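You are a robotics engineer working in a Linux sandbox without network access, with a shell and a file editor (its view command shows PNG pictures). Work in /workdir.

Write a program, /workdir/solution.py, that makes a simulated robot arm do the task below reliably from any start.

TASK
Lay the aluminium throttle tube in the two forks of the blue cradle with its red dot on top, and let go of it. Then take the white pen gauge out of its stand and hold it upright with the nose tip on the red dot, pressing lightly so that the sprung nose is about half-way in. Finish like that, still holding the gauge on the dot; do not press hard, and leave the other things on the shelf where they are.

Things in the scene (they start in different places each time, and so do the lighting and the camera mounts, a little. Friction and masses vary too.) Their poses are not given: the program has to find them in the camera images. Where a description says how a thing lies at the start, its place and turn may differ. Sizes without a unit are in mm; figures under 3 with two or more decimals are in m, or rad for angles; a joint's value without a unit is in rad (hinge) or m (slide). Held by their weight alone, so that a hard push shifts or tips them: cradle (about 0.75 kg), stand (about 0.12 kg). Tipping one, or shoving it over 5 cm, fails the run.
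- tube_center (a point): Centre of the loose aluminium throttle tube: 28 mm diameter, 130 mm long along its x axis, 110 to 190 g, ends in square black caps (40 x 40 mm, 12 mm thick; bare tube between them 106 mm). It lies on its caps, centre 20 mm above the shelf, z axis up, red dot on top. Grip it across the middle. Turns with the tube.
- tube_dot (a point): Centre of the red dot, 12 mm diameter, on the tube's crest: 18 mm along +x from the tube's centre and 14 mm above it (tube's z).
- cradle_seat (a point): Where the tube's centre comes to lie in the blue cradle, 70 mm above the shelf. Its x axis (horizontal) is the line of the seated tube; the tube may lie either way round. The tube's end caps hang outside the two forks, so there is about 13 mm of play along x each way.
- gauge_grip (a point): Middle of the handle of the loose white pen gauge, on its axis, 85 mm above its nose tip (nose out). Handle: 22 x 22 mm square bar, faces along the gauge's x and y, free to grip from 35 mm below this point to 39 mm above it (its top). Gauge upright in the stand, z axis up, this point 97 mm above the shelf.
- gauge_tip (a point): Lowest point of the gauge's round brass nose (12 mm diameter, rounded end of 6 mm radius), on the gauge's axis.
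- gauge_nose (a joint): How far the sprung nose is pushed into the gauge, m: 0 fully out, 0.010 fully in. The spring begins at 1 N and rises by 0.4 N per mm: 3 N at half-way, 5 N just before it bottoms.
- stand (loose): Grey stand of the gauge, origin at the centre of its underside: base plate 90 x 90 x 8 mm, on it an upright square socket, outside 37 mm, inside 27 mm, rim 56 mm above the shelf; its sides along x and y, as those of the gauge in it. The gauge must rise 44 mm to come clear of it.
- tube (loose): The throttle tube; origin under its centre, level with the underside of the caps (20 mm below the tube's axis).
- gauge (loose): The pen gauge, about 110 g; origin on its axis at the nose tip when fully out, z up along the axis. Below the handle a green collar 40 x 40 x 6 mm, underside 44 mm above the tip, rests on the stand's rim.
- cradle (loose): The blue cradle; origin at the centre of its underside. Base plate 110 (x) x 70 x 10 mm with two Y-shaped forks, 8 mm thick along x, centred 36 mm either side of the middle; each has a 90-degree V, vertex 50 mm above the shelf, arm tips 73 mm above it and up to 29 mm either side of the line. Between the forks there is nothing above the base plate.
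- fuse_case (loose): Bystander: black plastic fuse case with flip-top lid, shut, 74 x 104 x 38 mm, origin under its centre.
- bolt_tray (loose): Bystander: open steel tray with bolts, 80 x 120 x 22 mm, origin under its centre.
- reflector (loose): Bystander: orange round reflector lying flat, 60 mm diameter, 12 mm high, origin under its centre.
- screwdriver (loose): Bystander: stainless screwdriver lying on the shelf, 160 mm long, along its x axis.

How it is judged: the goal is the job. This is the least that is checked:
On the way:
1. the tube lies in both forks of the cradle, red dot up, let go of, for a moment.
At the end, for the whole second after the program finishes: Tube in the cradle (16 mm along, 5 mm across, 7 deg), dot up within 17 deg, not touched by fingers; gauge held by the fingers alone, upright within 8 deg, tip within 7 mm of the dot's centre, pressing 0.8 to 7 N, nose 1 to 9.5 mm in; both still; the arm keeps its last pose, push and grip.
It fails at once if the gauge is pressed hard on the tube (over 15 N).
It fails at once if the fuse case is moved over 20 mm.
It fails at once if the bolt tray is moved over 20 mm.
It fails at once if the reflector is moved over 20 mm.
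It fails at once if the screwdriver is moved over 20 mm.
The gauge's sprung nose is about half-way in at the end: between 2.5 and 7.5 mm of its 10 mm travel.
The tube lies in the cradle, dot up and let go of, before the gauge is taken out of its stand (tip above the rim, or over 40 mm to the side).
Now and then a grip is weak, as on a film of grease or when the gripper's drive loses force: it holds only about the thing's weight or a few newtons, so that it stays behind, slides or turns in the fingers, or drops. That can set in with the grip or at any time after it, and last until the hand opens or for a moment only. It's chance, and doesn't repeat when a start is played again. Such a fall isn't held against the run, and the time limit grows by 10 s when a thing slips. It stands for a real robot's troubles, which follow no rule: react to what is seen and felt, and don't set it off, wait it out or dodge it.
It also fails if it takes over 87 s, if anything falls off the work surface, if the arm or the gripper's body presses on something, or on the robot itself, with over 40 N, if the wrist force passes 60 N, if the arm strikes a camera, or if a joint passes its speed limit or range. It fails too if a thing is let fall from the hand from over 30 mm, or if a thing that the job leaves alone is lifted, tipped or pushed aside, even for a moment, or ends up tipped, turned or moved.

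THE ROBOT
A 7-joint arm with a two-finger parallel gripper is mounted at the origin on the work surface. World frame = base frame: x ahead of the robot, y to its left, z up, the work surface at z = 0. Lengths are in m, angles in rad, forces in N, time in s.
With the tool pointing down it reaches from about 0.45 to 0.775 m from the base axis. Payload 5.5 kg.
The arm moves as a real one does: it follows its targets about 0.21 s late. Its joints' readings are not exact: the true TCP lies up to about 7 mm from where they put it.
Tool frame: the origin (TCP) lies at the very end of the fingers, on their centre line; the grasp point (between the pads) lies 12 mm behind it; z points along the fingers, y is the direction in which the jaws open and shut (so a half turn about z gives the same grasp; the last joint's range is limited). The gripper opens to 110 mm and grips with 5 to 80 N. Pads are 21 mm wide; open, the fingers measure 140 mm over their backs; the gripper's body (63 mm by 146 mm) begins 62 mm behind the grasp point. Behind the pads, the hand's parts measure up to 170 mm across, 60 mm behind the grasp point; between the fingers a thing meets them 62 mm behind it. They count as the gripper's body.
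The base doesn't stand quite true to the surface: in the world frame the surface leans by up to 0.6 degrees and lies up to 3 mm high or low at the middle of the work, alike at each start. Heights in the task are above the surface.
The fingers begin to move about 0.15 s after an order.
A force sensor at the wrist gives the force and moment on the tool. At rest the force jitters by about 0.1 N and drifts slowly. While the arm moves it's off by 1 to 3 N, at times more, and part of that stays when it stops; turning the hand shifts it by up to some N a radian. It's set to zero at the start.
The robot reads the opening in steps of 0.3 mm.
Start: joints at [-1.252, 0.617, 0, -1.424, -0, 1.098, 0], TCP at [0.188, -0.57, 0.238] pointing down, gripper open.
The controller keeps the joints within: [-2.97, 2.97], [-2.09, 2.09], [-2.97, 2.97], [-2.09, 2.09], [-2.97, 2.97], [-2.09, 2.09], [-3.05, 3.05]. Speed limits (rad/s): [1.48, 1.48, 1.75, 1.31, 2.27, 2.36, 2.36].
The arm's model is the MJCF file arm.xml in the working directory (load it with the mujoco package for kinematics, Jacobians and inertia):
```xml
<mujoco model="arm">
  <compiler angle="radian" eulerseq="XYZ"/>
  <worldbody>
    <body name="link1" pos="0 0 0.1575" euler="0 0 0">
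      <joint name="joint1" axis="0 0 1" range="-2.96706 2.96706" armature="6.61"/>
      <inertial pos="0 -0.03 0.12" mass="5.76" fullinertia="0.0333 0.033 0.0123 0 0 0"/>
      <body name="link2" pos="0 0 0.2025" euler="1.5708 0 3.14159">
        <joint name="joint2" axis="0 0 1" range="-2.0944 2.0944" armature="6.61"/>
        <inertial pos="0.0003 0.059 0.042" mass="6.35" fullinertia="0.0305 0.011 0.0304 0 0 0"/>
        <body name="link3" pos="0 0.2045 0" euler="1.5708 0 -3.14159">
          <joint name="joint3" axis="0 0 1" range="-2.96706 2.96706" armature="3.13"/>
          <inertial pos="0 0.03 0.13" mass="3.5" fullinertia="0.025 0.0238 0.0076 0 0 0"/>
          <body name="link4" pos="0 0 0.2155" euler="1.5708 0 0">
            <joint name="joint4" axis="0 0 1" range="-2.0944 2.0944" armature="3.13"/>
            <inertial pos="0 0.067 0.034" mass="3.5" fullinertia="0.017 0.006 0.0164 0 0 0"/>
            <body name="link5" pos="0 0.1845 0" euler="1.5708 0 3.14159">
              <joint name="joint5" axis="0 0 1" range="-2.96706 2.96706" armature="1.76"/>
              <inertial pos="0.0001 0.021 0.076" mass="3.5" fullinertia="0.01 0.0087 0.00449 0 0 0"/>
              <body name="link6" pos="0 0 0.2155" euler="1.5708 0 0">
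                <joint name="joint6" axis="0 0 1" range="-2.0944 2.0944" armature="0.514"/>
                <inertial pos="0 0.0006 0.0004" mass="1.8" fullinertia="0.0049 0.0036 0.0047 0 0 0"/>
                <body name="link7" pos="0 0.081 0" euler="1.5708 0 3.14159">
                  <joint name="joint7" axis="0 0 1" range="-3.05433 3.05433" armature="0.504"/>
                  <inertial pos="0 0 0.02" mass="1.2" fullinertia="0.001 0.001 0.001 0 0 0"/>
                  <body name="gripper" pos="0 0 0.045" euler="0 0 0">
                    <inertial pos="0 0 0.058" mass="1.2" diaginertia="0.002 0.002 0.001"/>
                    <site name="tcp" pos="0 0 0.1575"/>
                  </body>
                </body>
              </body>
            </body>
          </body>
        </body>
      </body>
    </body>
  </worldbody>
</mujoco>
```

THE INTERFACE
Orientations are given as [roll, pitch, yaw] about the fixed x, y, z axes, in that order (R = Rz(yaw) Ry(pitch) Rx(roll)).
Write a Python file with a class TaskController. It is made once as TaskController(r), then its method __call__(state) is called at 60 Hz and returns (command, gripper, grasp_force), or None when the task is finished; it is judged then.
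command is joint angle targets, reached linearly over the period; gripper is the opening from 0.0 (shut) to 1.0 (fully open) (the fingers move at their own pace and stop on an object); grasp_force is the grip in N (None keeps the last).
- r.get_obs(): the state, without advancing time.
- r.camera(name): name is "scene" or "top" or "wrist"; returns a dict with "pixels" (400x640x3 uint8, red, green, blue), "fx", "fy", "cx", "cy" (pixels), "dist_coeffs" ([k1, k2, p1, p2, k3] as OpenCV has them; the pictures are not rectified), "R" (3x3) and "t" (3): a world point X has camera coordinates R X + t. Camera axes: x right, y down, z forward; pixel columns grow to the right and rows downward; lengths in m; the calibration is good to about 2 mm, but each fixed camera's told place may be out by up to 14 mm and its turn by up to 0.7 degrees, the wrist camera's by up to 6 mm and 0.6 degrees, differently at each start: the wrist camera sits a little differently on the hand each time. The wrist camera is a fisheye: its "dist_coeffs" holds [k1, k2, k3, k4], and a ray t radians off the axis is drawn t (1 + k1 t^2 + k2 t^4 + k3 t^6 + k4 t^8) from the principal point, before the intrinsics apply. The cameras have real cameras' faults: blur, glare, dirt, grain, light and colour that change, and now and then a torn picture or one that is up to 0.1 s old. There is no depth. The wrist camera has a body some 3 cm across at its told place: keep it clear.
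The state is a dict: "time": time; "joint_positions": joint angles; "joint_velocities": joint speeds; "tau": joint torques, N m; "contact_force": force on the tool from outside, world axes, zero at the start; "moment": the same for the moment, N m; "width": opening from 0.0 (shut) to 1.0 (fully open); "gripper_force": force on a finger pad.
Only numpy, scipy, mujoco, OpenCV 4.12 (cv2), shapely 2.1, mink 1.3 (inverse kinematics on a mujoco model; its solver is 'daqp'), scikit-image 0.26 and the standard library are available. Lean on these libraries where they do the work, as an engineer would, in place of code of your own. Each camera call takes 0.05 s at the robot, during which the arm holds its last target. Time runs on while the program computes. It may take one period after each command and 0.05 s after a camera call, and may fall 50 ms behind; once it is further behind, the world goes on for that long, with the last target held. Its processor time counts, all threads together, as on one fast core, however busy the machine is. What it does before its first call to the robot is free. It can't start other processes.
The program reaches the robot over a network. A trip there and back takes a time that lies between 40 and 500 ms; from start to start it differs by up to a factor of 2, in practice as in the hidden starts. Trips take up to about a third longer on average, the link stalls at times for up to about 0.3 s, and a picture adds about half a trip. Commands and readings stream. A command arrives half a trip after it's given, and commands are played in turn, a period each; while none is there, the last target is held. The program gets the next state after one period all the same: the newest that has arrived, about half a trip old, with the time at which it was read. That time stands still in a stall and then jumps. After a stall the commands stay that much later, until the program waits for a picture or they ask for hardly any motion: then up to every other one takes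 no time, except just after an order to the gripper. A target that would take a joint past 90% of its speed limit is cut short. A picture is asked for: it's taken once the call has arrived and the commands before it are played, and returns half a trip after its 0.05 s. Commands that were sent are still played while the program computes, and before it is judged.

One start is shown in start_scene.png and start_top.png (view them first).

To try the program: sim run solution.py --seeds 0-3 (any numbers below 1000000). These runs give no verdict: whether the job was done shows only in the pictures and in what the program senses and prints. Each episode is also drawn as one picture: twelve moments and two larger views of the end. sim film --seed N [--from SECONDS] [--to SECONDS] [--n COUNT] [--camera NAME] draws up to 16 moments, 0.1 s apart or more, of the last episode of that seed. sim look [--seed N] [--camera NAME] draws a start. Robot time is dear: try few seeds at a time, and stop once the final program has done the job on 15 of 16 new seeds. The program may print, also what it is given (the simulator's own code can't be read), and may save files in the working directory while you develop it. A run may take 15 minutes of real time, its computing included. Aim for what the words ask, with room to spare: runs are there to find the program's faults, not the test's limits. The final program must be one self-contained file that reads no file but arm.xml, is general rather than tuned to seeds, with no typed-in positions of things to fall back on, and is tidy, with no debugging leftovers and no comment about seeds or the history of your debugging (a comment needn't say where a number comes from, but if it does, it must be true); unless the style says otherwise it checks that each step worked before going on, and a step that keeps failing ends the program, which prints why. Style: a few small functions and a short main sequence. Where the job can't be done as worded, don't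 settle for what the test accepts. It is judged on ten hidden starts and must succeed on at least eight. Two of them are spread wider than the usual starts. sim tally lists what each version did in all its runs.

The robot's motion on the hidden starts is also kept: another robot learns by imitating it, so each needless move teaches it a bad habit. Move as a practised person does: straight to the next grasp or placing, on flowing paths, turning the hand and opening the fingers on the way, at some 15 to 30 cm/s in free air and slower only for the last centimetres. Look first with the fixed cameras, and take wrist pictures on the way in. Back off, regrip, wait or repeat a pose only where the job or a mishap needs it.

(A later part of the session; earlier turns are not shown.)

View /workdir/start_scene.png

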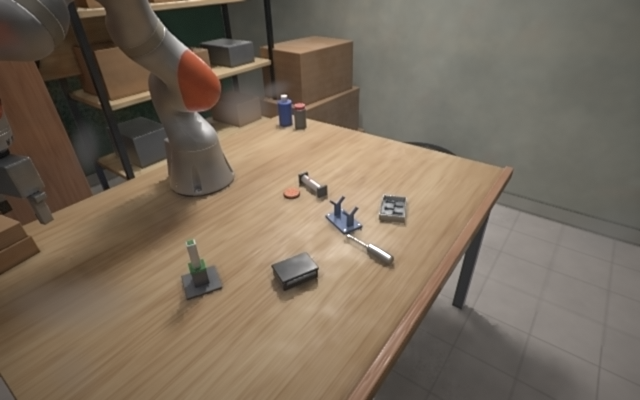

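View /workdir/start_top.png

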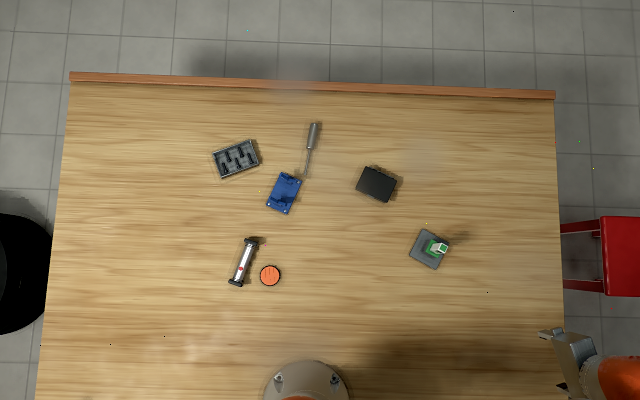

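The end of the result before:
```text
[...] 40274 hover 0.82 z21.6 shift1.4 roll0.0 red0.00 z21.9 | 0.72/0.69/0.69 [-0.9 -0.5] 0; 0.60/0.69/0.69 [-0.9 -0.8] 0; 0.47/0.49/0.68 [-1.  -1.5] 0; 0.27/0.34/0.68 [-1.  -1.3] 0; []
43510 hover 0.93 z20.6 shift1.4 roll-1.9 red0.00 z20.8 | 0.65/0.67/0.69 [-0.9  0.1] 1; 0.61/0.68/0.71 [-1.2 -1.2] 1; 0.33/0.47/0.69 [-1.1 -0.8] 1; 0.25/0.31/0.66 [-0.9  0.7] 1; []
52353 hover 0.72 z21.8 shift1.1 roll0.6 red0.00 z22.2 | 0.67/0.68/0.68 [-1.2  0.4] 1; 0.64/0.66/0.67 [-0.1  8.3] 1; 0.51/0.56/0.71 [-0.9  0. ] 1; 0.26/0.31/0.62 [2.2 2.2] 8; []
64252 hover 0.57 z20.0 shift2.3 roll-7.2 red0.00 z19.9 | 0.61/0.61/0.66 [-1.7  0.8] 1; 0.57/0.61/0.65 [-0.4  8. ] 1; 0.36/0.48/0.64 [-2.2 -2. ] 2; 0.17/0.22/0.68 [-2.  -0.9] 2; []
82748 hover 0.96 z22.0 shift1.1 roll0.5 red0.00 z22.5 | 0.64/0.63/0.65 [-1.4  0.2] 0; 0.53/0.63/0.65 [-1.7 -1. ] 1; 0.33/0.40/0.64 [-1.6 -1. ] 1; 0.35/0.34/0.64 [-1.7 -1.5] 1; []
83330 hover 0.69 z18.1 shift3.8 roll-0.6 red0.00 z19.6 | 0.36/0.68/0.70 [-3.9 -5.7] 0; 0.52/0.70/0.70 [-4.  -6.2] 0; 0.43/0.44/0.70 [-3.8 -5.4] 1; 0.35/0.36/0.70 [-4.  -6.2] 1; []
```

```bash
cd /workdir; PYTHONPATH=dev python - <<'E'
from ed import Ed
e=Ed()
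e.rep("(1, 0.3, 44, 0.3, 0.7, 0.3)","(1.5, 0.3, 44, 0.3, 0.7, 0.3)"); e.rep("best_found + 0.08","best_found + 0.12"); e.save()
E
cat > dev/inject.py <<'E'

_LIMIT=80
_Logged=TaskController
class TaskController(_Logged):
    n=0
    def __call__(s,st):
        out=super().__call__(st)
        if out is None: return None
        if s.robot.holding==WHAT or s.n>WHEN*60: s.n+=1
        if WHEN*60<s.n<WHEN*60+14: return out[0],0.42,out[2]
        return out
E
(cat solution.py dev/logtail.py dev/inject.py; echo "WHAT,WHEN='gauge',1.2") > try.py; sim run try.py --seeds 12-13; (cat solution.py dev/logtail.py dev/inject.py; echo "WHAT,WHEN='tube',1.2") > try.py; sim run try.py --seeds 14-15
```

```text
seed 12: ran (8.37 s, 0.29 s of it while the program computed)
  peaks (forces smoothed over 0.04 s; joint_speed as a share of its limit): {'wrist_N': 1.77, 'joint_speed': 0.33}
  printed:
    tag 87870
      t4.8 dot roll -0.0 (caps -0.0) shift 0.7 [ 528.7 -279.6   21.6]
    Giving up: the hand cannot get to where it is needed.
seed 13: ran (33.99 s, 0.64 s of it while the program computed)
  peaks (forces smoothed over 0.04 s; joint_speed as a share of its limit): {'wrist_N': 15.09, 'joint_speed': 0.69}
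  printed:
    tag 26557
      t4.5 dot roll -4.8 (caps 0.0) shift 1.3 [ 495.2 -193.7   20.2]
      t8.7 held [-1.  -0.  -9.7] turn 0.9
      t11.7 dot roll -10.2 (caps -14.6) shift 1.2 [617.7  51.4  70.6]
    Setback: the gauge slipped out of the fingers.
      t29.7 held [-66.3   0.   48.3] turn 0.0
      t29.7 dot roll -18.4 (caps -9.8) shift 1.3 [619.9  51.5  69.9]
    nose 5.4 mm in by force, 4.9 mm by height
      t32.6 held [-66.3   0.   48.3] turn 0.0
seed 12 drawn, picture: /workdir/pics/film_17_12.png
seed 13 drawn, picture: /workdir/pics/film_17_13.png
2 run
seed 14: ran (39.58 s, 1.02 s of it while the program computed)
  peaks (forces smoothed over 0.04 s; joint_speed as a share of its limit): {'wrist_N': 14.32, 'joint_speed': 0.45}
  printed:
    tag 97663
      t7.0 dot roll -1.5 (caps -0.0) shift 1.2 [559.3 352.7  21.8]
    Setback: the tube slipped out of the fingers.
      t14.2 dot roll 0.5 (caps 2.5) shift 1.4 [586.3 198.2  19.5]
      t18.7 held [-1.7  0.  -9.8] turn 0.5
      t21.5 dot roll -3.7 (caps -5.1) shift 0.8 [597.5 -65.1  71.7]
    Setback: the gauge slipped out of the fingers.
      t34.8 held [ 0.3  0.  73. ] turn 0.1
      t34.8 dot roll -9.6 (caps -3.9) shift 1.4 [596.6 -63.8  71.5]
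    nose 5.0 mm in by force, 5.0 mm by height
      t38.2 held [ 0.5  0.  73. ] turn 0.0
seed 15: ran (34.95 s, 0.91 s of it while the program computed)
  peaks (forces smoothed over 0.04 s; joint_speed as a share of its limit): {'wrist_N': 13.64, 'joint_speed': 0.46}
  printed:
    tag 33560
      t6.9 dot roll 2.4 (caps 0.0) shift 1.8 [469.4 243.1  22.2]
    Setback: the tube slipped out of the fingers.
      t14.1 dot roll -4.4 (caps -1.2) shift 2.1 [462.5 189.5  18.3]
      t18.1 held [ -3.9   0.  -13.8] turn 3.3
      t20.9 dot roll -2.2 (caps 3.3) shift 1.8 [432.9  98.8  76.1]
      t29.5 held [ 0.4 -0.  72.7] turn 0.0
      t29.5 dot roll -2.8 (caps -2.2) shift 0.4 [435.4  97.6  76.2]
    nose 4.8 mm in by force, 5.0 mm by height
      t33.5 held [ 0.6  0.  72.8] turn 0.0
seed 14 drawn, picture: /workdir/pics/film_19_14.png
seed 15 drawn, picture: /workdir/pics/film_19_15.png
2 run
```

```bash
cd /workdir; cat > dev/t10.py <<'E'
from show import *
ims=[]
for arg in sys.argv[1:]:
    tag,a,b=arg.split(':'); D=load(tag)
    for f in D['fits']:
        if float(a)<f['shot']['time']<float(b):
            v=V.View(f['shot'],f['T'],f['hand']); v.pixels=f['shot']['pixels']
            ims.append(overlay(V,v,f['out'][0],f['others'],k=5,text='%s t%.1f %s %.2f'%(tag,f['shot']['time'],'+'.join(f['poses']),f['out'][1])))
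montage(ims,6,size=(330,330))
E
python dev/t10.py 26557:11:31 33560:10:19; python - <<'E'
import sys; sys.path.insert(0,'dev')
from show import *
from solution import *
D=load('87870'); print(D['log'][-1][1][0].round(2), to_polar(D['log'][-1][3]).round(3)); 
for f in D['fits'][:3]: print(list(f['poses']), to_polar(list(f['out'][0].values())[0]@DOWN).round(3))
E
```

View /workdir/m.png

View /workdir/pics/film_17_13.png

```text
[-0.49  0.95  0.   -1.49 -0.    0.69 -1.47] [ 0.598 -0.487  0.012  1.47   0.     0.   ]
['cradle'] [ 0.448  0.277 -0.     2.536  0.    -0.   ]
['stand', 'gauge'] [ 0.596  0.53  -0.    -0.334  0.001  0.001]
['tube'] [ 0.587 -0.474  0.02   1.448  0.    -0.   ]
```

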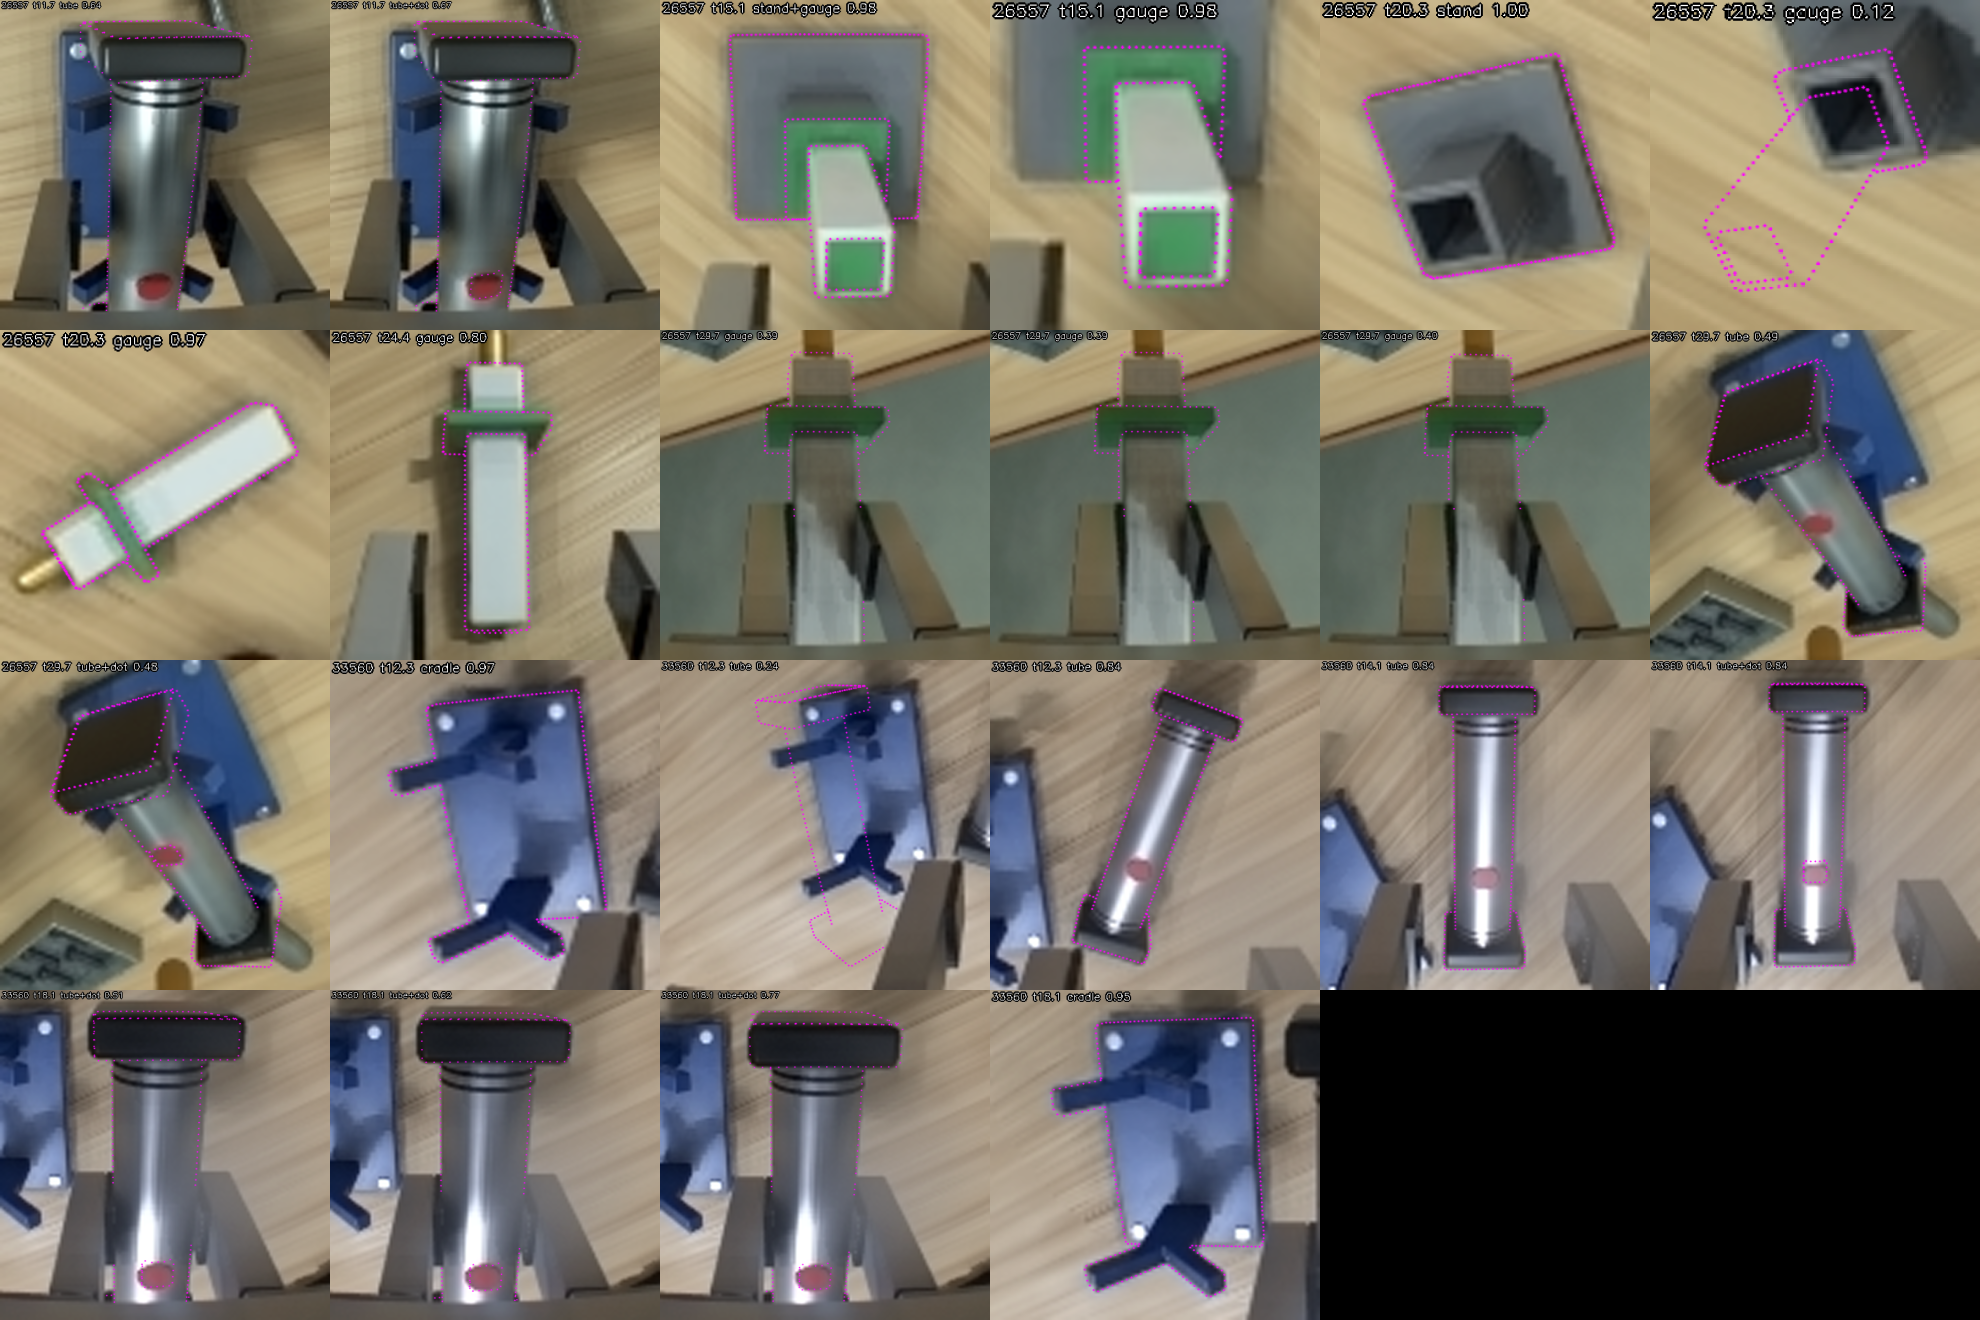

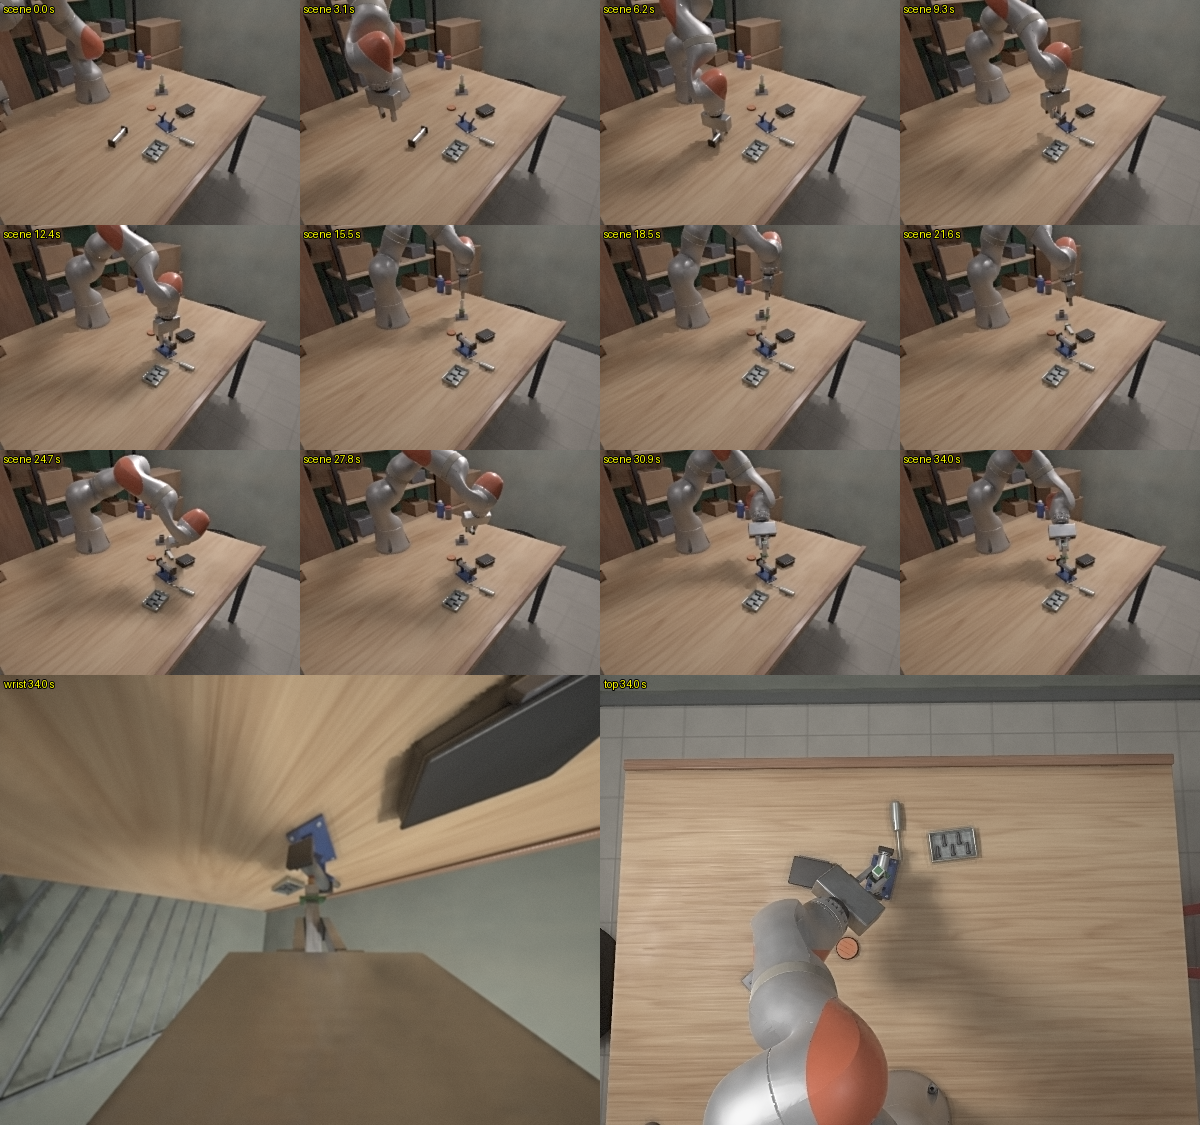

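```bash
cd /workdir; cat > dev/t11.py <<'E'
from show import *
from solution import *
for fn in sorted(glob.glob('data/run_*.log'),key=os.path.getmtime)[-7:]:
    D=read(fn); L=D['log']; I=[i for i,l in enumerate(L) if l[1][2]==7]
    if not I: continue
    F=np.array([l[0]['contact_force'] for l in L]); b=F[I[0]-6:I[0]].mean(0)
    k=next(i for i in I if F[i,2]-b[2]>1.5 and i>I[0]+40); y=L[k][2][:3,1]
    print(fn[9:14],'z',round(L[k][2][2,3]*1e3,1),'creep %.1f s'%(L[k][0]['time']-L[I[0]][0]['time']))
    print('  Fz',(F[k-2:k+30:2,2]-b[2]).round(1)); print('  Fy',((F[k-2:k+30:2]-b)@y).round(1)); print('  dz',np.round([(l[2][2,3]-L[k][2][2,3])*1e3 for l in L[k-2:k+30:2]],1))
    fs=[f for f in D['fits'] if f['shot']['time']>L[k][0]['time'] and 'cradle' in f['others']]; f=fs[0]; v=View(f['shot'],f['T'],f['hand']); H=f['hand']['palm']
    c0=f['others']['cradle']; T=fs[1]['out'][0]['tube']; c=fit(v,{'cradle':c0},{'tube':T},c0,(3,3,3,.5,.5,2))[0]['cradle']
    print('  seat y in hand frame: before %.1f after %.1f; tube y %.1f; roll in hand %.1f; yaw %.1f; z %.1f %.1f'%(apply(inv(H)@c0,(0,0,.07))[1]/MM,apply(inv(H)@c,(0,0,.07))[1]/MM,(inv(H)@T)[1,3]/MM,np.arcsin((inv(H)@T)[1,2])/DEG,np.arcsin((inv(H)@c)[1,0])/DEG,c0[2,3]/MM,c[2,3]/MM))
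E
python dev/t11.py
```

```text
31793 z 68.8 creep 1.7 s
  Fz [ 0.2  2.1  1.8  1.7  1.4  1.6  3.6  9.5 14.5 14.  13.7 13.7 13.4 13.3
 14.1 14.1]
  Fy [-0.1 -2.  -1.2 -1.5 -1.4 -1.6 -2.7 -3.1 -4.1 -4.8 -5.1 -5.2 -5.2 -5.1
 -4.9 -4.8]
  dz [  2.1   0.   -2.   -3.9  -5.5  -6.6  -8.2  -9.2  -9.8 -10.6 -11.2 -11.7
 -12.2 -12.6 -13.  -13.2]
  seat y in hand frame: before 0.0 after -0.4; tube y 0.1; roll in hand -12.6; yaw -0.3; z -1.3 -1.3
40274 z 60.6 creep 2.7 s
  Fz [ 0.4  1.6  6.1  9.4 14.4 15.7 15.6 15.2 15.  15.1 15.  15.   3.3  1.2
  1.3  1.7]
  Fy [ 0.6  0.3 -0.4 -0.1  1.1  1.4  1.4  1.4  1.4  1.5  1.3  1.5 -0.3  0.5
  0.5  0.4]
  dz [ 0.3  0.  -0.2 -0.4 -0.5 -0.7 -0.9 -1.1 -1.3 -1.7 -1.9 -2.  -2.2 -2.6
 -2.8 -3. ]
  seat y in hand frame: before -0.0 after -0.0; tube y 0.6; roll in hand -4.6; yaw 0.2; z -0.1 0.5
31793 z 62.9 creep 2.4 s
  Fz [ 1.   2.1  2.4  2.3  3.3  3.6  3.4  3.5  3.7  3.8  9.2 10.8 12.9 14.5
 14.5 14.7]
  Fy [-1.4 -1.9 -2.4 -2.4 -2.7 -2.9 -2.7 -2.9 -2.9 -2.8 -3.5 -3.  -3.5 -3.9
 -3.9 -3.9]
  dz [ 0.3  0.  -0.2 -0.5 -0.8 -1.  -1.3 -1.6 -1.8 -2.  -2.3 -2.5 -2.8 -3.
 -3.2 -3.4]
  seat y in hand frame: before -0.0 after -1.0; tube y 0.1; roll in hand -3.1; yaw -0.4; z -0.6 0.3
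26557 z 96.1 creep 1.4 s
  Fz [ 1.2  1.6  0.9  0.8  0.7  1.1  0.8  0.6  0.6  0.5  0.6  0.  -0.4 -0.2
 -0.4  0. ]
  Fy [-0.2  0.1  0.7  0.   0.1  0.  -0.1 -0.1 -0.1 -0.3 -0.6 -0.9 -0.4 -0.3
 -0.2 -0.7]
  dz [  0.9   0.   -1.1  -2.4  -3.8  -5.4  -7.7  -9.2 -11.3 -14.  -15.6 -17.8
 -19.8 -22.1 -23.4 -24.9]
  seat y in hand frame: before -0.0 after 0.5; tube y -0.1; roll in hand -9.8; yaw 0.3; z -1.0 -2.0
33560 z 64.6 creep 2.2 s
  Fz [-0.4  4.1  3.1 14.3 14.4 14.4 14.5 14.3 14.5 14.5 14.5 14.6 14.5 14.6
 14.3 14.4]
  Fy [-0.1 -2.9 -2.6 -0.9 -1.2 -1.1 -0.9 -1.  -1.2 -1.1 -1.1 -1.  -0.9 -1.
 -1.1 -1.2]
  dz [ 0.8  0.  -0.6 -1.1 -1.5 -2.  -2.3 -2.7 -3.  -3.4 -3.7 -4.  -4.2 -4.5
 -4.8 -4.9]
  seat y in hand frame: before 0.0 after -0.4; tube y -0.1; roll in hand -2.5; yaw 0.1; z 0.6 0.1
97663 z 90.1 creep 1.5 s
  Fz [ 0.8  1.7  1.   1.1  0.5  0.3  0.3  0.6  0.4  0.3 -0.1  0.1 -0.2 -0.2
 -0.3  0.2]
  Fy [-0.3 -0.2 -0.2 -0.2  0.1  0.7  1.   0.4  0.5  0.4  0.5 -0.1  0.5  0.8
  0.2  0.6]
  dz [  2.1   0.   -1.4  -3.4  -5.4  -7.6  -9.8 -11.9 -13.9 -15.8 -17.5 -19.4
 -20.6 -21.4 -22.5 -23.2]
  seat y in hand frame: before 0.0 after -0.6; tube y 0.6; roll in hand 4.3; yaw -0.2; z -0.7 -0.3
```

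```bash
cd /workdir; sed -i 's/and i>I\[0\]+40)/and L[i][2][2,3]<.075)/; s/\[-7:\]/[-5:]/; s/k+30:2/k+40:2/g' dev/t11.py; python dev/t11.py; python dev/t10.py 26557:4:12 97663:18:22
```

View /workdir/m.png

```text
31793 z 62.9 creep 2.4 s
  Fz [ 1.   2.1  2.4  2.3  3.3  3.6  3.4  3.5  3.7  3.8  9.2 10.8 12.9 14.5
 14.5 14.7 14.8 14.8 14.7 14.8  3. ]
  Fy [-1.4 -1.9 -2.4 -2.4 -2.7 -2.9 -2.7 -2.9 -2.9 -2.8 -3.5 -3.  -3.5 -3.9
 -3.9 -3.9 -4.1 -4.  -4.  -4.  -0.6]
  dz [ 0.3  0.  -0.2 -0.5 -0.8 -1.  -1.3 -1.6 -1.8 -2.  -2.3 -2.5 -2.8 -3.
 -3.2 -3.4 -3.7 -4.  -4.1 -4.4 -4.5]
  seat y in hand frame: before -0.0 after -1.0; tube y 0.1; roll in hand -3.1; yaw -0.4; z -0.6 0.3
26557 z 60.8 creep 2.6 s
  Fz [ 0.4  3.4  5.4  8.8 10.3 14.  15.6 15.7 16.2 16.3 16.  16.2  1.1  1.1
  1.6  1.6  1.6  1.7  1.7  1.7  1.6]
  Fy [-0.7 -2.7 -4.3 -4.2 -4.2 -5.  -5.2 -5.3 -5.2 -5.2 -5.1 -5.2 -0.6 -0.7
 -0.9 -0.8 -0.8 -0.9 -0.9 -1.  -0.9]
  dz [ 0.3  0.  -0.2 -0.5 -0.6 -0.8 -1.  -1.2 -1.5 -1.7 -1.9 -2.1 -2.3 -2.6
 -2.8 -2.9 -3.1 -3.1 -3.2 -3.1 -3.1]
  seat y in hand frame: before -0.0 after 0.5; tube y -0.1; roll in hand -9.8; yaw 0.3; z -1.0 -2.0
33560 z 64.6 creep 2.2 s
  Fz [-0.4  4.1  3.1 14.3 14.4 14.4 14.5 14.3 14.5 14.5 14.5 14.6 14.5 14.6
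 14.3 14.4  0.8  0.6  0.8  0.8  0.9]
  Fy [-0.1 -2.9 -2.6 -0.9 -1.2 -1.1 -0.9 -1.  -1.2 -1.1 -1.1 -1.  -0.9 -1.
 -1.1 -1.2 -0.6 -0.4 -0.3 -0.2 -0.2]
  dz [ 0.8  0.  -0.6 -1.1 -1.5 -2.  -2.3 -2.7 -3.  -3.4 -3.7 -4.  -4.2 -4.5
 -4.8 -4.9 -5.2 -5.4 -5.5 -5.8 -5.8]
  seat y in hand frame: before 0.0 after -0.4; tube y -0.1; roll in hand -2.5; yaw 0.1; z 0.6 0.1
97663 z 63.5 creep 2.2 s
  Fz [ 1.2  1.8  2.7  2.9  2.7  4.9 10.  10.8 10.9 13.8 15.5 15.3 15.1 15.6
 15.5  1.7  2.   1.9  2.   2.1  2.1]
  Fy [0.8 1.2 2.2 2.3 2.5 2.5 4.7 5.3 5.4 5.6 5.8 6.  6.1 5.8 5.9 0.8 0.7 0.6
 0.7 0.5 0.6]
  dz [ 0.2  0.  -0.4 -0.6 -0.8 -1.2 -1.4 -1.6 -1.8 -2.  -2.3 -2.4 -2.7 -3.
 -3.1 -3.3 -3.6 -3.8 -4.  -4.2 -4.2]
  seat y in hand frame: before 0.0 after -0.6; tube y 0.6; roll in hand 4.3; yaw -0.2; z -0.7 -0.3
```

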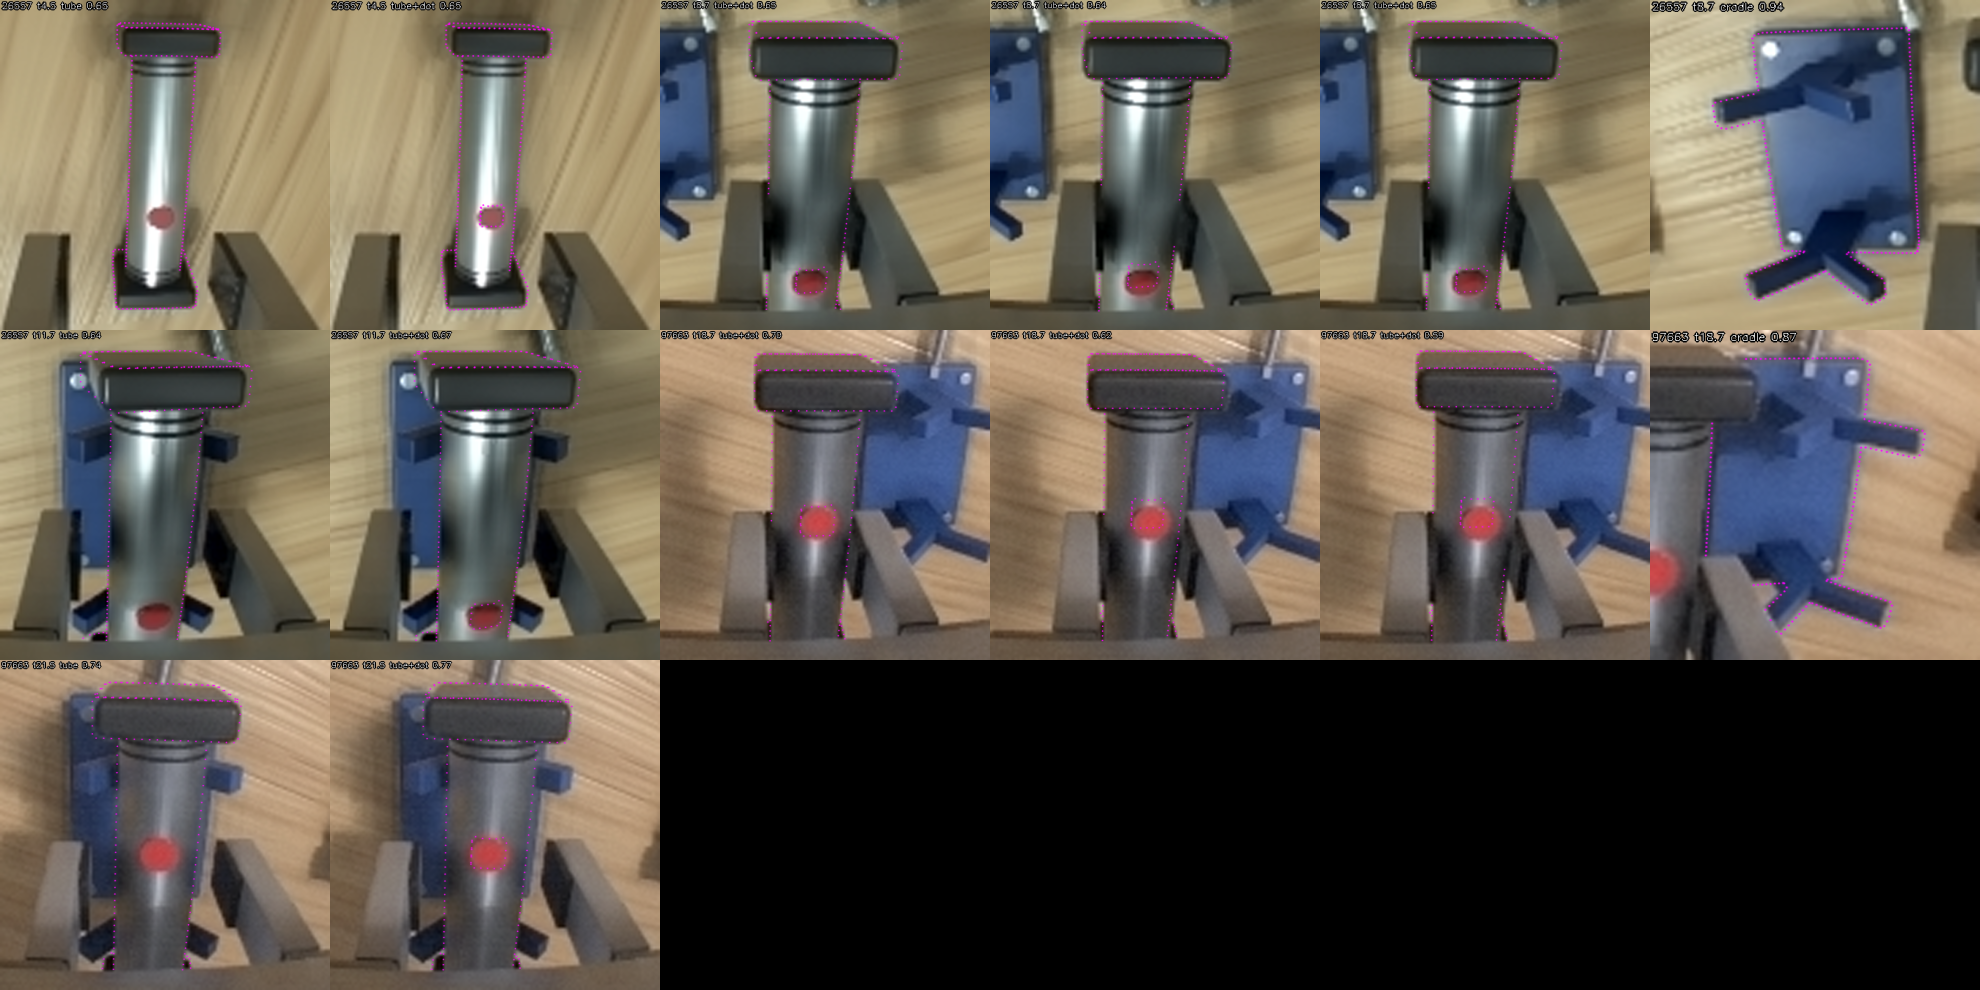

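```bash
cd /workdir; cat > dev/t12.py <<'E'
from show import *
from solution import *
def vw(f): return View(f['shot'],f['T'],f.get('hand') or {k:f['others'][k] for k in('palm','left','right')})
DD=[(fn[9:14],[f for f in read(fn)['fits'] if f['shot']['name']=='wrist']) for fn in sorted(glob.glob('data/run_*.log'),key=os.path.getmtime)]
for s,sa in((0,0),(.6,0),(1.2,0),(.6,.6),(1.2,1.2),(2,1)):
    V.SHAPES['cradle']=[box((0,0,5),(110-s,70-s,10-s),BLUE)]+sum([[box((x,0,28),(8-sa,12-sa,36),BLUE)]+[box((x,k*11.5,55.85),(8-sa,40.5-sa,8-sa),BLUE,k*45) for k in(-1,1)] for x in(-36,36)],[])
    line=''
    for tag,F in DD:
        C=[f for f in F if list(f['poses'])==['cradle'] and 'tube' in f['others']]
        if not C: continue
        f=C[0]; v=vw(f); H=v.hand['palm']; c0=f['out'][0]['cradle']; c,q=fit(v,f['poses'],{'tube':f['others']['tube']},f['frame'],(20,20,3,.5,.5,5)); c=c['cradle']
        y=lambda c:apply(inv(H)@c,(0,0,.07))[1]/MM; sg=np.sign(y(c))
        line+=' | %s z%.1f d%.1f'%(tag[:2],c[2,3]/MM,sg*(y(c)-y(c0)))
        if len(C)>1 and C[1]['doubt'][0]==3:
            c2=fit(vw(C[1]),{'cradle':c},{'tube':C[1]['others']['tube']},c,(3,3,1,.5,.5,2))[0]['cradle']; line+=' again%.1f'%(sg*(y(c2)-y(c0)))
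    print(s,sa,line)
E
python dev/t12.py
```

```text
0 0  | 13 z-0.6 d-0.1 again-1.1 | 52 z-0.1 d-0.1 again-0.8 | 64 z-0.1 d-0.0 again-0.9 | 43 z0.6 d0.6 again0.8 | 82 z1.2 d0.0 | 40 z-0.2 d0.0 | 83 z-0.4 d0.0 | 31 z-1.3 d0.0 | 40 z-0.1 d-0.0 | 31 z-0.6 d0.0 | 26 z-1.0 d0.0 | 33 z0.6 d0.0 | 97 z-0.7 d-0.0
0.6 0  | 13 z0.3 d-0.4 again-1.0 | 52 z0.4 d-0.3 again-0.5 | 64 z0.5 d-0.3 again-0.7 | 43 z1.0 d0.6 again1.0 | 82 z1.4 d0.4 | 40 z0.1 d-0.2 | 83 z-0.4 d-0.1 | 31 z-0.6 d-0.4 | 40 z0.2 d-0.0 | 31 z-0.1 d-0.3 | 26 z-0.3 d-0.3 | 33 z1.1 d-0.2 | 97 z-1.5 d0.9
1.2 0  | 13 z0.9 d-0.6 again-0.9 | 52 z1.0 d-0.5 again-0.2 | 64 z1.2 d-0.5 again-0.5 | 43 z1.5 d0.5 again1.3 | 82 z1.5 d0.9 | 40 z0.7 d-0.5 | 83 z-0.1 d-0.2 | 31 z-0.1 d-0.8 | 40 z0.4 d-0.1 | 31 z0.2 d-0.6 | 26 z0.4 d-0.5 | 33 z1.8 d-0.4 | 97 z-1.3 d1.0
0.6 0.6  | 13 z0.7 d-0.5 again-1.0 | 52 z0.6 d-0.3 again-0.6 | 64 z0.9 d-0.3 again-0.7 | 43 z1.3 d0.7 again1.1 | 82 z1.7 d0.1 | 40 z0.8 d-0.4 | 83 z-0.3 d-0.0 | 31 z-0.5 d-0.3 | 40 z0.6 d-0.2 | 31 z0.3 d-0.3 | 26 z0.1 d-0.3 | 33 z1.7 d-0.3 | 97 z-1.3 d1.1
1.2 1.2  | 13 z1.7 d-0.8 again-0.9 | 52 z1.2 d-0.5 again-0.4 | 64 z1.8 d-0.6 again-0.6 | 43 z0.9 d1.0 again1.6 | 82 z1.6 d0.7 | 40 z1.2 d-0.7 | 83 z0.1 d-0.3 | 31 z0.2 d-0.7 | 40 z1.0 d-0.3 | 31 z1.2 d-0.5 | 26 z1.0 d-0.6 | 33 z2.7 d-0.6 | 97 z-0.6 d0.9
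2 1  | 13 z2.5 d-1.2 again-0.8 | 52 z1.3 d-1.0 again-0.3 | 64 z2.7 d-0.9 again-0.3 | 43 z2.0 d0.5 again1.8 | 82 z0.8 d2.4 | 40 z1.1 d-0.8 | 83 z0.8 d-0.6 | 31 z0.6 d-1.2 | 40 z1.2 d-0.7 | 31 z1.3 d-0.9 | 26 z1.7 d-0.8 | 33 z3.5 d-0.9 | 97 z-0.4 d0.8
```

```bash
cd /workdir; PYTHONPATH=dev python - <<'E'
from ed import Ed
e=Ed()
e.rep("[box((x, 0, 28), (8, 12, 36), BLUE)] + [box((x, s * 11.5, 55.85), (8, 40.5, 8), BLUE, s * 45) for s in (-1, 1)]","[box((x, 0, 28), (7, 11, 36), BLUE)] + [box((x, s * 11.5, 55.85), (7, 39.5, 7), BLUE, s * 45) for s in (-1, 1)]")
e.rep("(110, 70, 10), BLUE","(108.8, 68.8, 9), BLUE")
e.rep("SHAPES = {  # the tube and its dot have their origin at the tube's centre","# As they show in pictures, where dark things look a little smaller. The tube's origin is its centre.\nSHAPES = {")
e.rep('''def trajectory(''','''def within_reach(T):
    """T, drawn along its bearing into the ring that the downward hand can reach."""
    c = to_polar(T)
    return from_polar(np.r_[np.clip(c[0], 0.43, 0.78), c[1:]])


def trajectory(''')
e.between("    side = np.sign(apply(inv(world","    past_gauge",'''    above = robot.choose(spun(within_reach(upright(world["cradle"], 0.105) @ DOWN), 2))
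    side = apply(inv(above), robot.hand[:3, 3])[1]
    beside = within_reach(above @ pose((0, 100 * MM if side > 0 else -75 * MM, 0)))  # the camera sits off-centre
''')
e.rep("[raised(T, 80 * MM) for T in tube_grips(rough)]","[within_reach(raised(T, 80 * MM)) for T in tube_grips(rough)]")
e.rep("[raised(T, 80 * MM) for T in grips()]","[within_reach(raised(T, 80 * MM)) for T in grips()]")
e.rep('spun(pose((*place, 0.15 if name == "tube" else 0.19)) @ DOWN, 24)','spun(within_reach(pose((*place, 0.15 if name == "tube" else 0.19)) @ DOWN), 24)')
e.rep("until=lambda: robot.push() > weight + 4.5)\n    tube","until=lambda: robot.push() > weight + (2.3 if (robot.hand - seat)[2, 3] < 6 * MM else 5))\n    tube")
e.rep("FIRM, LIGHT = 40, 7","FIRM, LIGHT = 40, 9")
e.save()
E
cat solution.py dev/logtail.py > try.py; sim run try.py --seeds 12-13;  sim run try.py --seeds 16-19; sed -i 's/l\[1\]\[2\]==7/l[1][2]==9/; s/\[-5:\]/[-6:]/' dev/t11.py; python dev/t11.py
```

```text
seed 12: ran (26.44 s, 0.42 s of it while the program computed)
  peaks (forces smoothed over 0.04 s; joint_speed as a share of its limit): {'wrist_N': 17.79, 'joint_speed': 0.44}
  printed:
    tag 87870
      t4.8 dot roll -0.3 (caps -0.0) shift 0.6 [ 528.8 -279.6   21.6]
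      t10.0 held [-0.4  0.  -9.4] turn 0.9
      t13.7 dot roll 4.2 (caps 1.1) shift 0.9 [434.8 113.5  72.2]
      t21.4 held [ 0.5 -0.1 72.5] turn 0.0
      t21.4 dot roll 9.7 (caps 4.2) shift 0.1 [434.8 112.4  72.2]
    nose 4.9 mm in by force, 5.0 mm by height
      t25.0 held [ 0.5 -0.1 72.5] turn 0.0
seed 13: ran (25.81 s, 0.57 s of it while the program computed)
  peaks (forces smoothed over 0.04 s; joint_speed as a share of its limit): {'wrist_N': 17.87, 'joint_speed': 0.37}
  printed:
    tag 26557
      t4.5 dot roll -1.3 (caps 0.0) shift 1.2 [ 494.1 -194.    20.1]
      t8.8 held [ -1.   0. -10.] turn 0.6
      t12.0 dot roll -3.8 (caps 2.5) shift 0.8 [618.6  50.7  71. ]
      t20.5 held [ 0.8  0.  72.6] turn 0.1
      t20.5 dot roll -9.8 (caps -3.7) shift 0.6 [619.4  51.5  71.1]
    nose 6.0 mm in by force, 6.2 mm by height
      t24.4 held [ 0.9  0.  72.5] turn 0.0
seed 12 drawn, picture: /workdir/pics/film_21_12.png
seed 13 drawn, picture: /workdir/pics/film_21_13.png
2 run
seed 16: ran (26.47 s, 0.53 s of it while the program computed)
  peaks (forces smoothed over 0.04 s; joint_speed as a share of its limit): {'wrist_N': 18.12, 'joint_speed': 0.32}
  printed:
    tag 75433
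      t4.7 dot roll -1.0 (caps -0.0) shift 0.8 [ 546.7 -234.6   20.6]
      t8.4 held [-1.5  0.  -9.5] turn 0.3
      t11.6 dot roll -1.6 (caps -0.2) shift 0.7 [ 572.6 -123.5   71.8]
      t21.2 held [ 0.2 -0.1 72.5] turn 0.0
      t21.2 dot roll 5.9 (caps -1.5) shift 0.8 [ 572.3 -123.3   71.9]
    nose 4.9 mm in by force, 5.1 mm by height
      t25.1 held [ 0.2 -0.2 72.1] turn 0.0
seed 17: ran (27.37 s, 0.59 s of it while the program computed)
  peaks (forces smoothed over 0.04 s; joint_speed as a share of its limit): {'wrist_N': 13.0, 'joint_speed': 0.31}
  printed:
    tag 24852
      t6.7 dot roll -2.4 (caps -0.0) shift 0.9 [479.2 278.1  21.1]
      t11.4 held [-1.2 -0.  -9.9] turn 0.5
      t14.8 dot roll -3.0 (caps 2.9) shift 0.8 [ 567.2 -124.1   71.5]
      t22.5 held [ 0.2 -0.  72.1] turn 0.1
      t22.5 dot roll -14.1 (caps -3.0) shift 0.6 [ 567.2 -122.4   71.5]
    nose 4.7 mm in by force, 5.0 mm by height
      t26.0 held [ 0.1 -0.1 71.8] turn 0.1
seed 18: ran (31.75 s, 0.58 s of it while the program computed)
  peaks (forces smoothed over 0.04 s; joint_speed as a share of its limit): {'wrist_N': 18.23, 'joint_speed': 0.31}
  printed:
    tag 55904
      t7.8 dot roll 4.7 (caps 0.0) shift 1.4 [428.6 352.8  22.6]
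      t12.8 held [-1.  -0.1 -9.6] turn 1.3
      t15.9 dot roll 2.7 (caps 1.9) shift 0.5 [573.6  70.   75.3]
      t26.2 held [ 0.5 -0.1 72.7] turn 0.1
      t26.2 dot roll -3.6 (caps 2.5) shift 0.5 [572.6  69.7  75.4]
    nose 5.2 mm in by force, 5.2 mm by height
      t30.3 held [ 0.4 -0.2 72.6] turn 0.0
seed 19: ran (28.77 s, 0.62 s of it while the program computed)
  peaks (forces smoothed over 0.04 s; joint_speed as a share of its limit): {'wrist_N': 17.23, 'joint_speed': 0.42}
  printed:
    tag 14855
      t7.5 dot roll -1.2 (caps -0.0) shift 0.9 [540.4 293.9  21.3]
      t12.5 held [-0.6  0.  -9.3] turn 1.6
      t16.2 dot roll 3.6 (caps 0.7) shift 1.4 [526.7 -66.7  70.5]
      t23.8 held [ 0.3 -0.  72.9] turn 0.0
      t23.8 dot roll -10.6 (caps 3.7) shift 1.2 [526.5 -68.3  70.4]
    nose 5.2 mm in by force, 5.0 mm by height
      t27.3 held [ 0.4 -0.1 73. ] turn 0.0
seed 16 drawn, picture: /workdir/pics/film_25_16.png
seed 17 drawn, picture: /workdir/pics/film_25_17.png
seed 18 drawn, picture: /workdir/pics/film_25_18.png
seed 19 drawn, picture: /workdir/pics/film_25_19.png
4 run
26557 z 60.8 creep 2.7 s
  Fz [ 0.5  2.   5.4  5.5 12.2 16.1 19.  19.7 19.2 19.1 19.1 18.7  1.1  0.9
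  1.3  1.5  1.4  1.5  1.5  1.5  1.6]
  Fy [-0.4 -0.2 -0.2 -0.8 -2.  -2.5 -3.  -2.9 -3.1 -3.  -3.2 -3.1 -0.7 -1.
 -1.  -1.1 -1.  -1.  -1.  -0.9 -1. ]
  dz [ 0.2  0.  -0.2 -0.4 -0.7 -0.8 -0.9 -1.1 -1.3 -1.6 -1.8 -1.9 -2.3 -2.6
 -2.8 -3.1 -3.1 -3.1 -3.1 -3.1 -3.1]
  seat y in hand frame: before -0.0 after 0.2; tube y 0.0; roll in hand -3.4; yaw -0.5; z 1.2 1.9
87870 z 62.9 creep 3.0 s
  Fz [ 0.3  3.   2.7  5.8 13.6 19.3 18.9 18.5 18.7 18.9 18.9 18.9 18.  18.6
 19.   1.9  1.1  1.1  1.1  1.3  1.2]
  Fy [ 0.2  0.6  0.5  1.7  2.   3.4  3.   3.3  3.6  3.3  3.3  3.3  3.3  3.4
  3.4 -0.6 -0.2  0.1  0.1  0.   0.2]
  dz [ 0.3  0.  -0.2 -0.5 -0.7 -0.9 -1.1 -1.4 -1.6 -1.8 -1.8 -1.8 -2.7 -2.9
 -3.1 -3.2 -3.5 -3.7 -3.8 -4.  -4. ]
  seat y in hand frame: before -0.0 after -0.0; tube y 0.3; roll in hand -3.6; yaw 0.5; z 1.2 2.7
24852 z 62.0 creep 2.9 s
  Fz [ 0.4  2.2  5.3  4.4  4.7  4.5  4.8  4.8  7.5 11.9 13.8 16.4  1.1  1.1
  1.3  1.2  1.2  1.2  1.2  1.3  1.2]
  Fy [0.6 1.3 3.5 3.1 3.2 3.3 3.2 3.2 3.5 4.3 3.8 4.  0.2 0.  0.2 0.3 0.3 0.3
 0.3 0.2 0.2]
  dz [ 0.2  0.  -0.2 -0.5 -0.6 -0.9 -1.2 -1.4 -1.7 -1.9 -2.1 -2.2 -2.4 -2.7
 -2.8 -3.1 -3.1 -3.1 -3.1 -3.1 -3.1]
  seat y in hand frame: before 0.0 after 0.1; tube y 0.7; roll in hand -2.1; yaw 0.2; z 1.5 2.5
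14855 z 61.8 creep 3.1 s
  Fz [ 0.7  2.5  4.9  4.4  4.4  4.4  7.6 11.3 16.4 18.9 18.5 18.5 19.  18.6
 18.3  3.5  1.6  1.6  1.7  1.8  1.8]
  Fy [1.4 2.5 4.5 4.1 3.7 3.7 3.8 4.1 3.6 3.6 3.6 3.4 3.6 3.4 3.2 2.1 0.8 0.7
 0.7 0.9 0.8]
  dz [ 0.3  0.  -0.2 -0.3 -0.6 -1.  -1.2 -1.4 -1.6 -1.8 -2.  -2.2 -2.4 -2.7
 -2.9 -3.1 -3.4 -3.6 -3.8 -4.1 -4.1]
  seat y in hand frame: before 0.0 after -0.5; tube y 0.7; roll in hand -2.3; yaw -0.7; z 0.3 1.7
75433 z 64.1 creep 2.7 s
  Fz [-0.1  1.8  3.7  4.1 10.4 16.5 19.1 19.2 19.6 19.6 19.5 19.3 18.7 19.2
  0.9  0.9  1.2  1.4  1.3  1.3  1.4]
  Fy [-0.1  1.2  2.7  2.2  2.5  2.6  2.9  2.7  2.8  3.1  2.6  2.8  2.6  2.5
 -0.1 -0.   0.1  0.   0.1  0.   0. ]
  dz [ 0.3  0.  -0.2 -0.5 -0.6 -0.8 -0.9 -1.2 -1.3 -1.6 -1.8 -2.  -2.3 -2.5
 -2.7 -3.1 -3.3 -3.5 -3.7 -3.8 -3.8]
  seat y in hand frame: before -0.0 after -0.0; tube y 0.5; roll in hand -1.0; yaw -0.3; z 2.1 2.4
55904 z 67.8 creep 2.4 s
  Fz [-0.4  1.8  3.7  3.5  3.8  4.1  6.  11.5 19.6 20.1 20.2 20.4 20.5 20.1
 20.  20.1 20.  19.9  1.2  1.8  1.6]
  Fy [-0.   1.9  3.3  3.   3.2  3.1  2.7  3.   1.6  1.3  1.1  1.1  1.3  1.2
  1.2  1.1  1.5  1.2  0.8  0.5  0.2]
  dz [ 0.7  0.  -0.6 -1.1 -1.5 -1.8 -2.1 -2.5 -2.7 -2.9 -3.2 -3.4 -3.7 -4.
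 -4.2 -4.6 -4.8 -4.9 -5.2 -5.5 -5.9]
  seat y in hand frame: before -0.0 after 0.3; tube y 0.6; roll in hand -1.1; yaw 0.1; z -0.1 2.0
```

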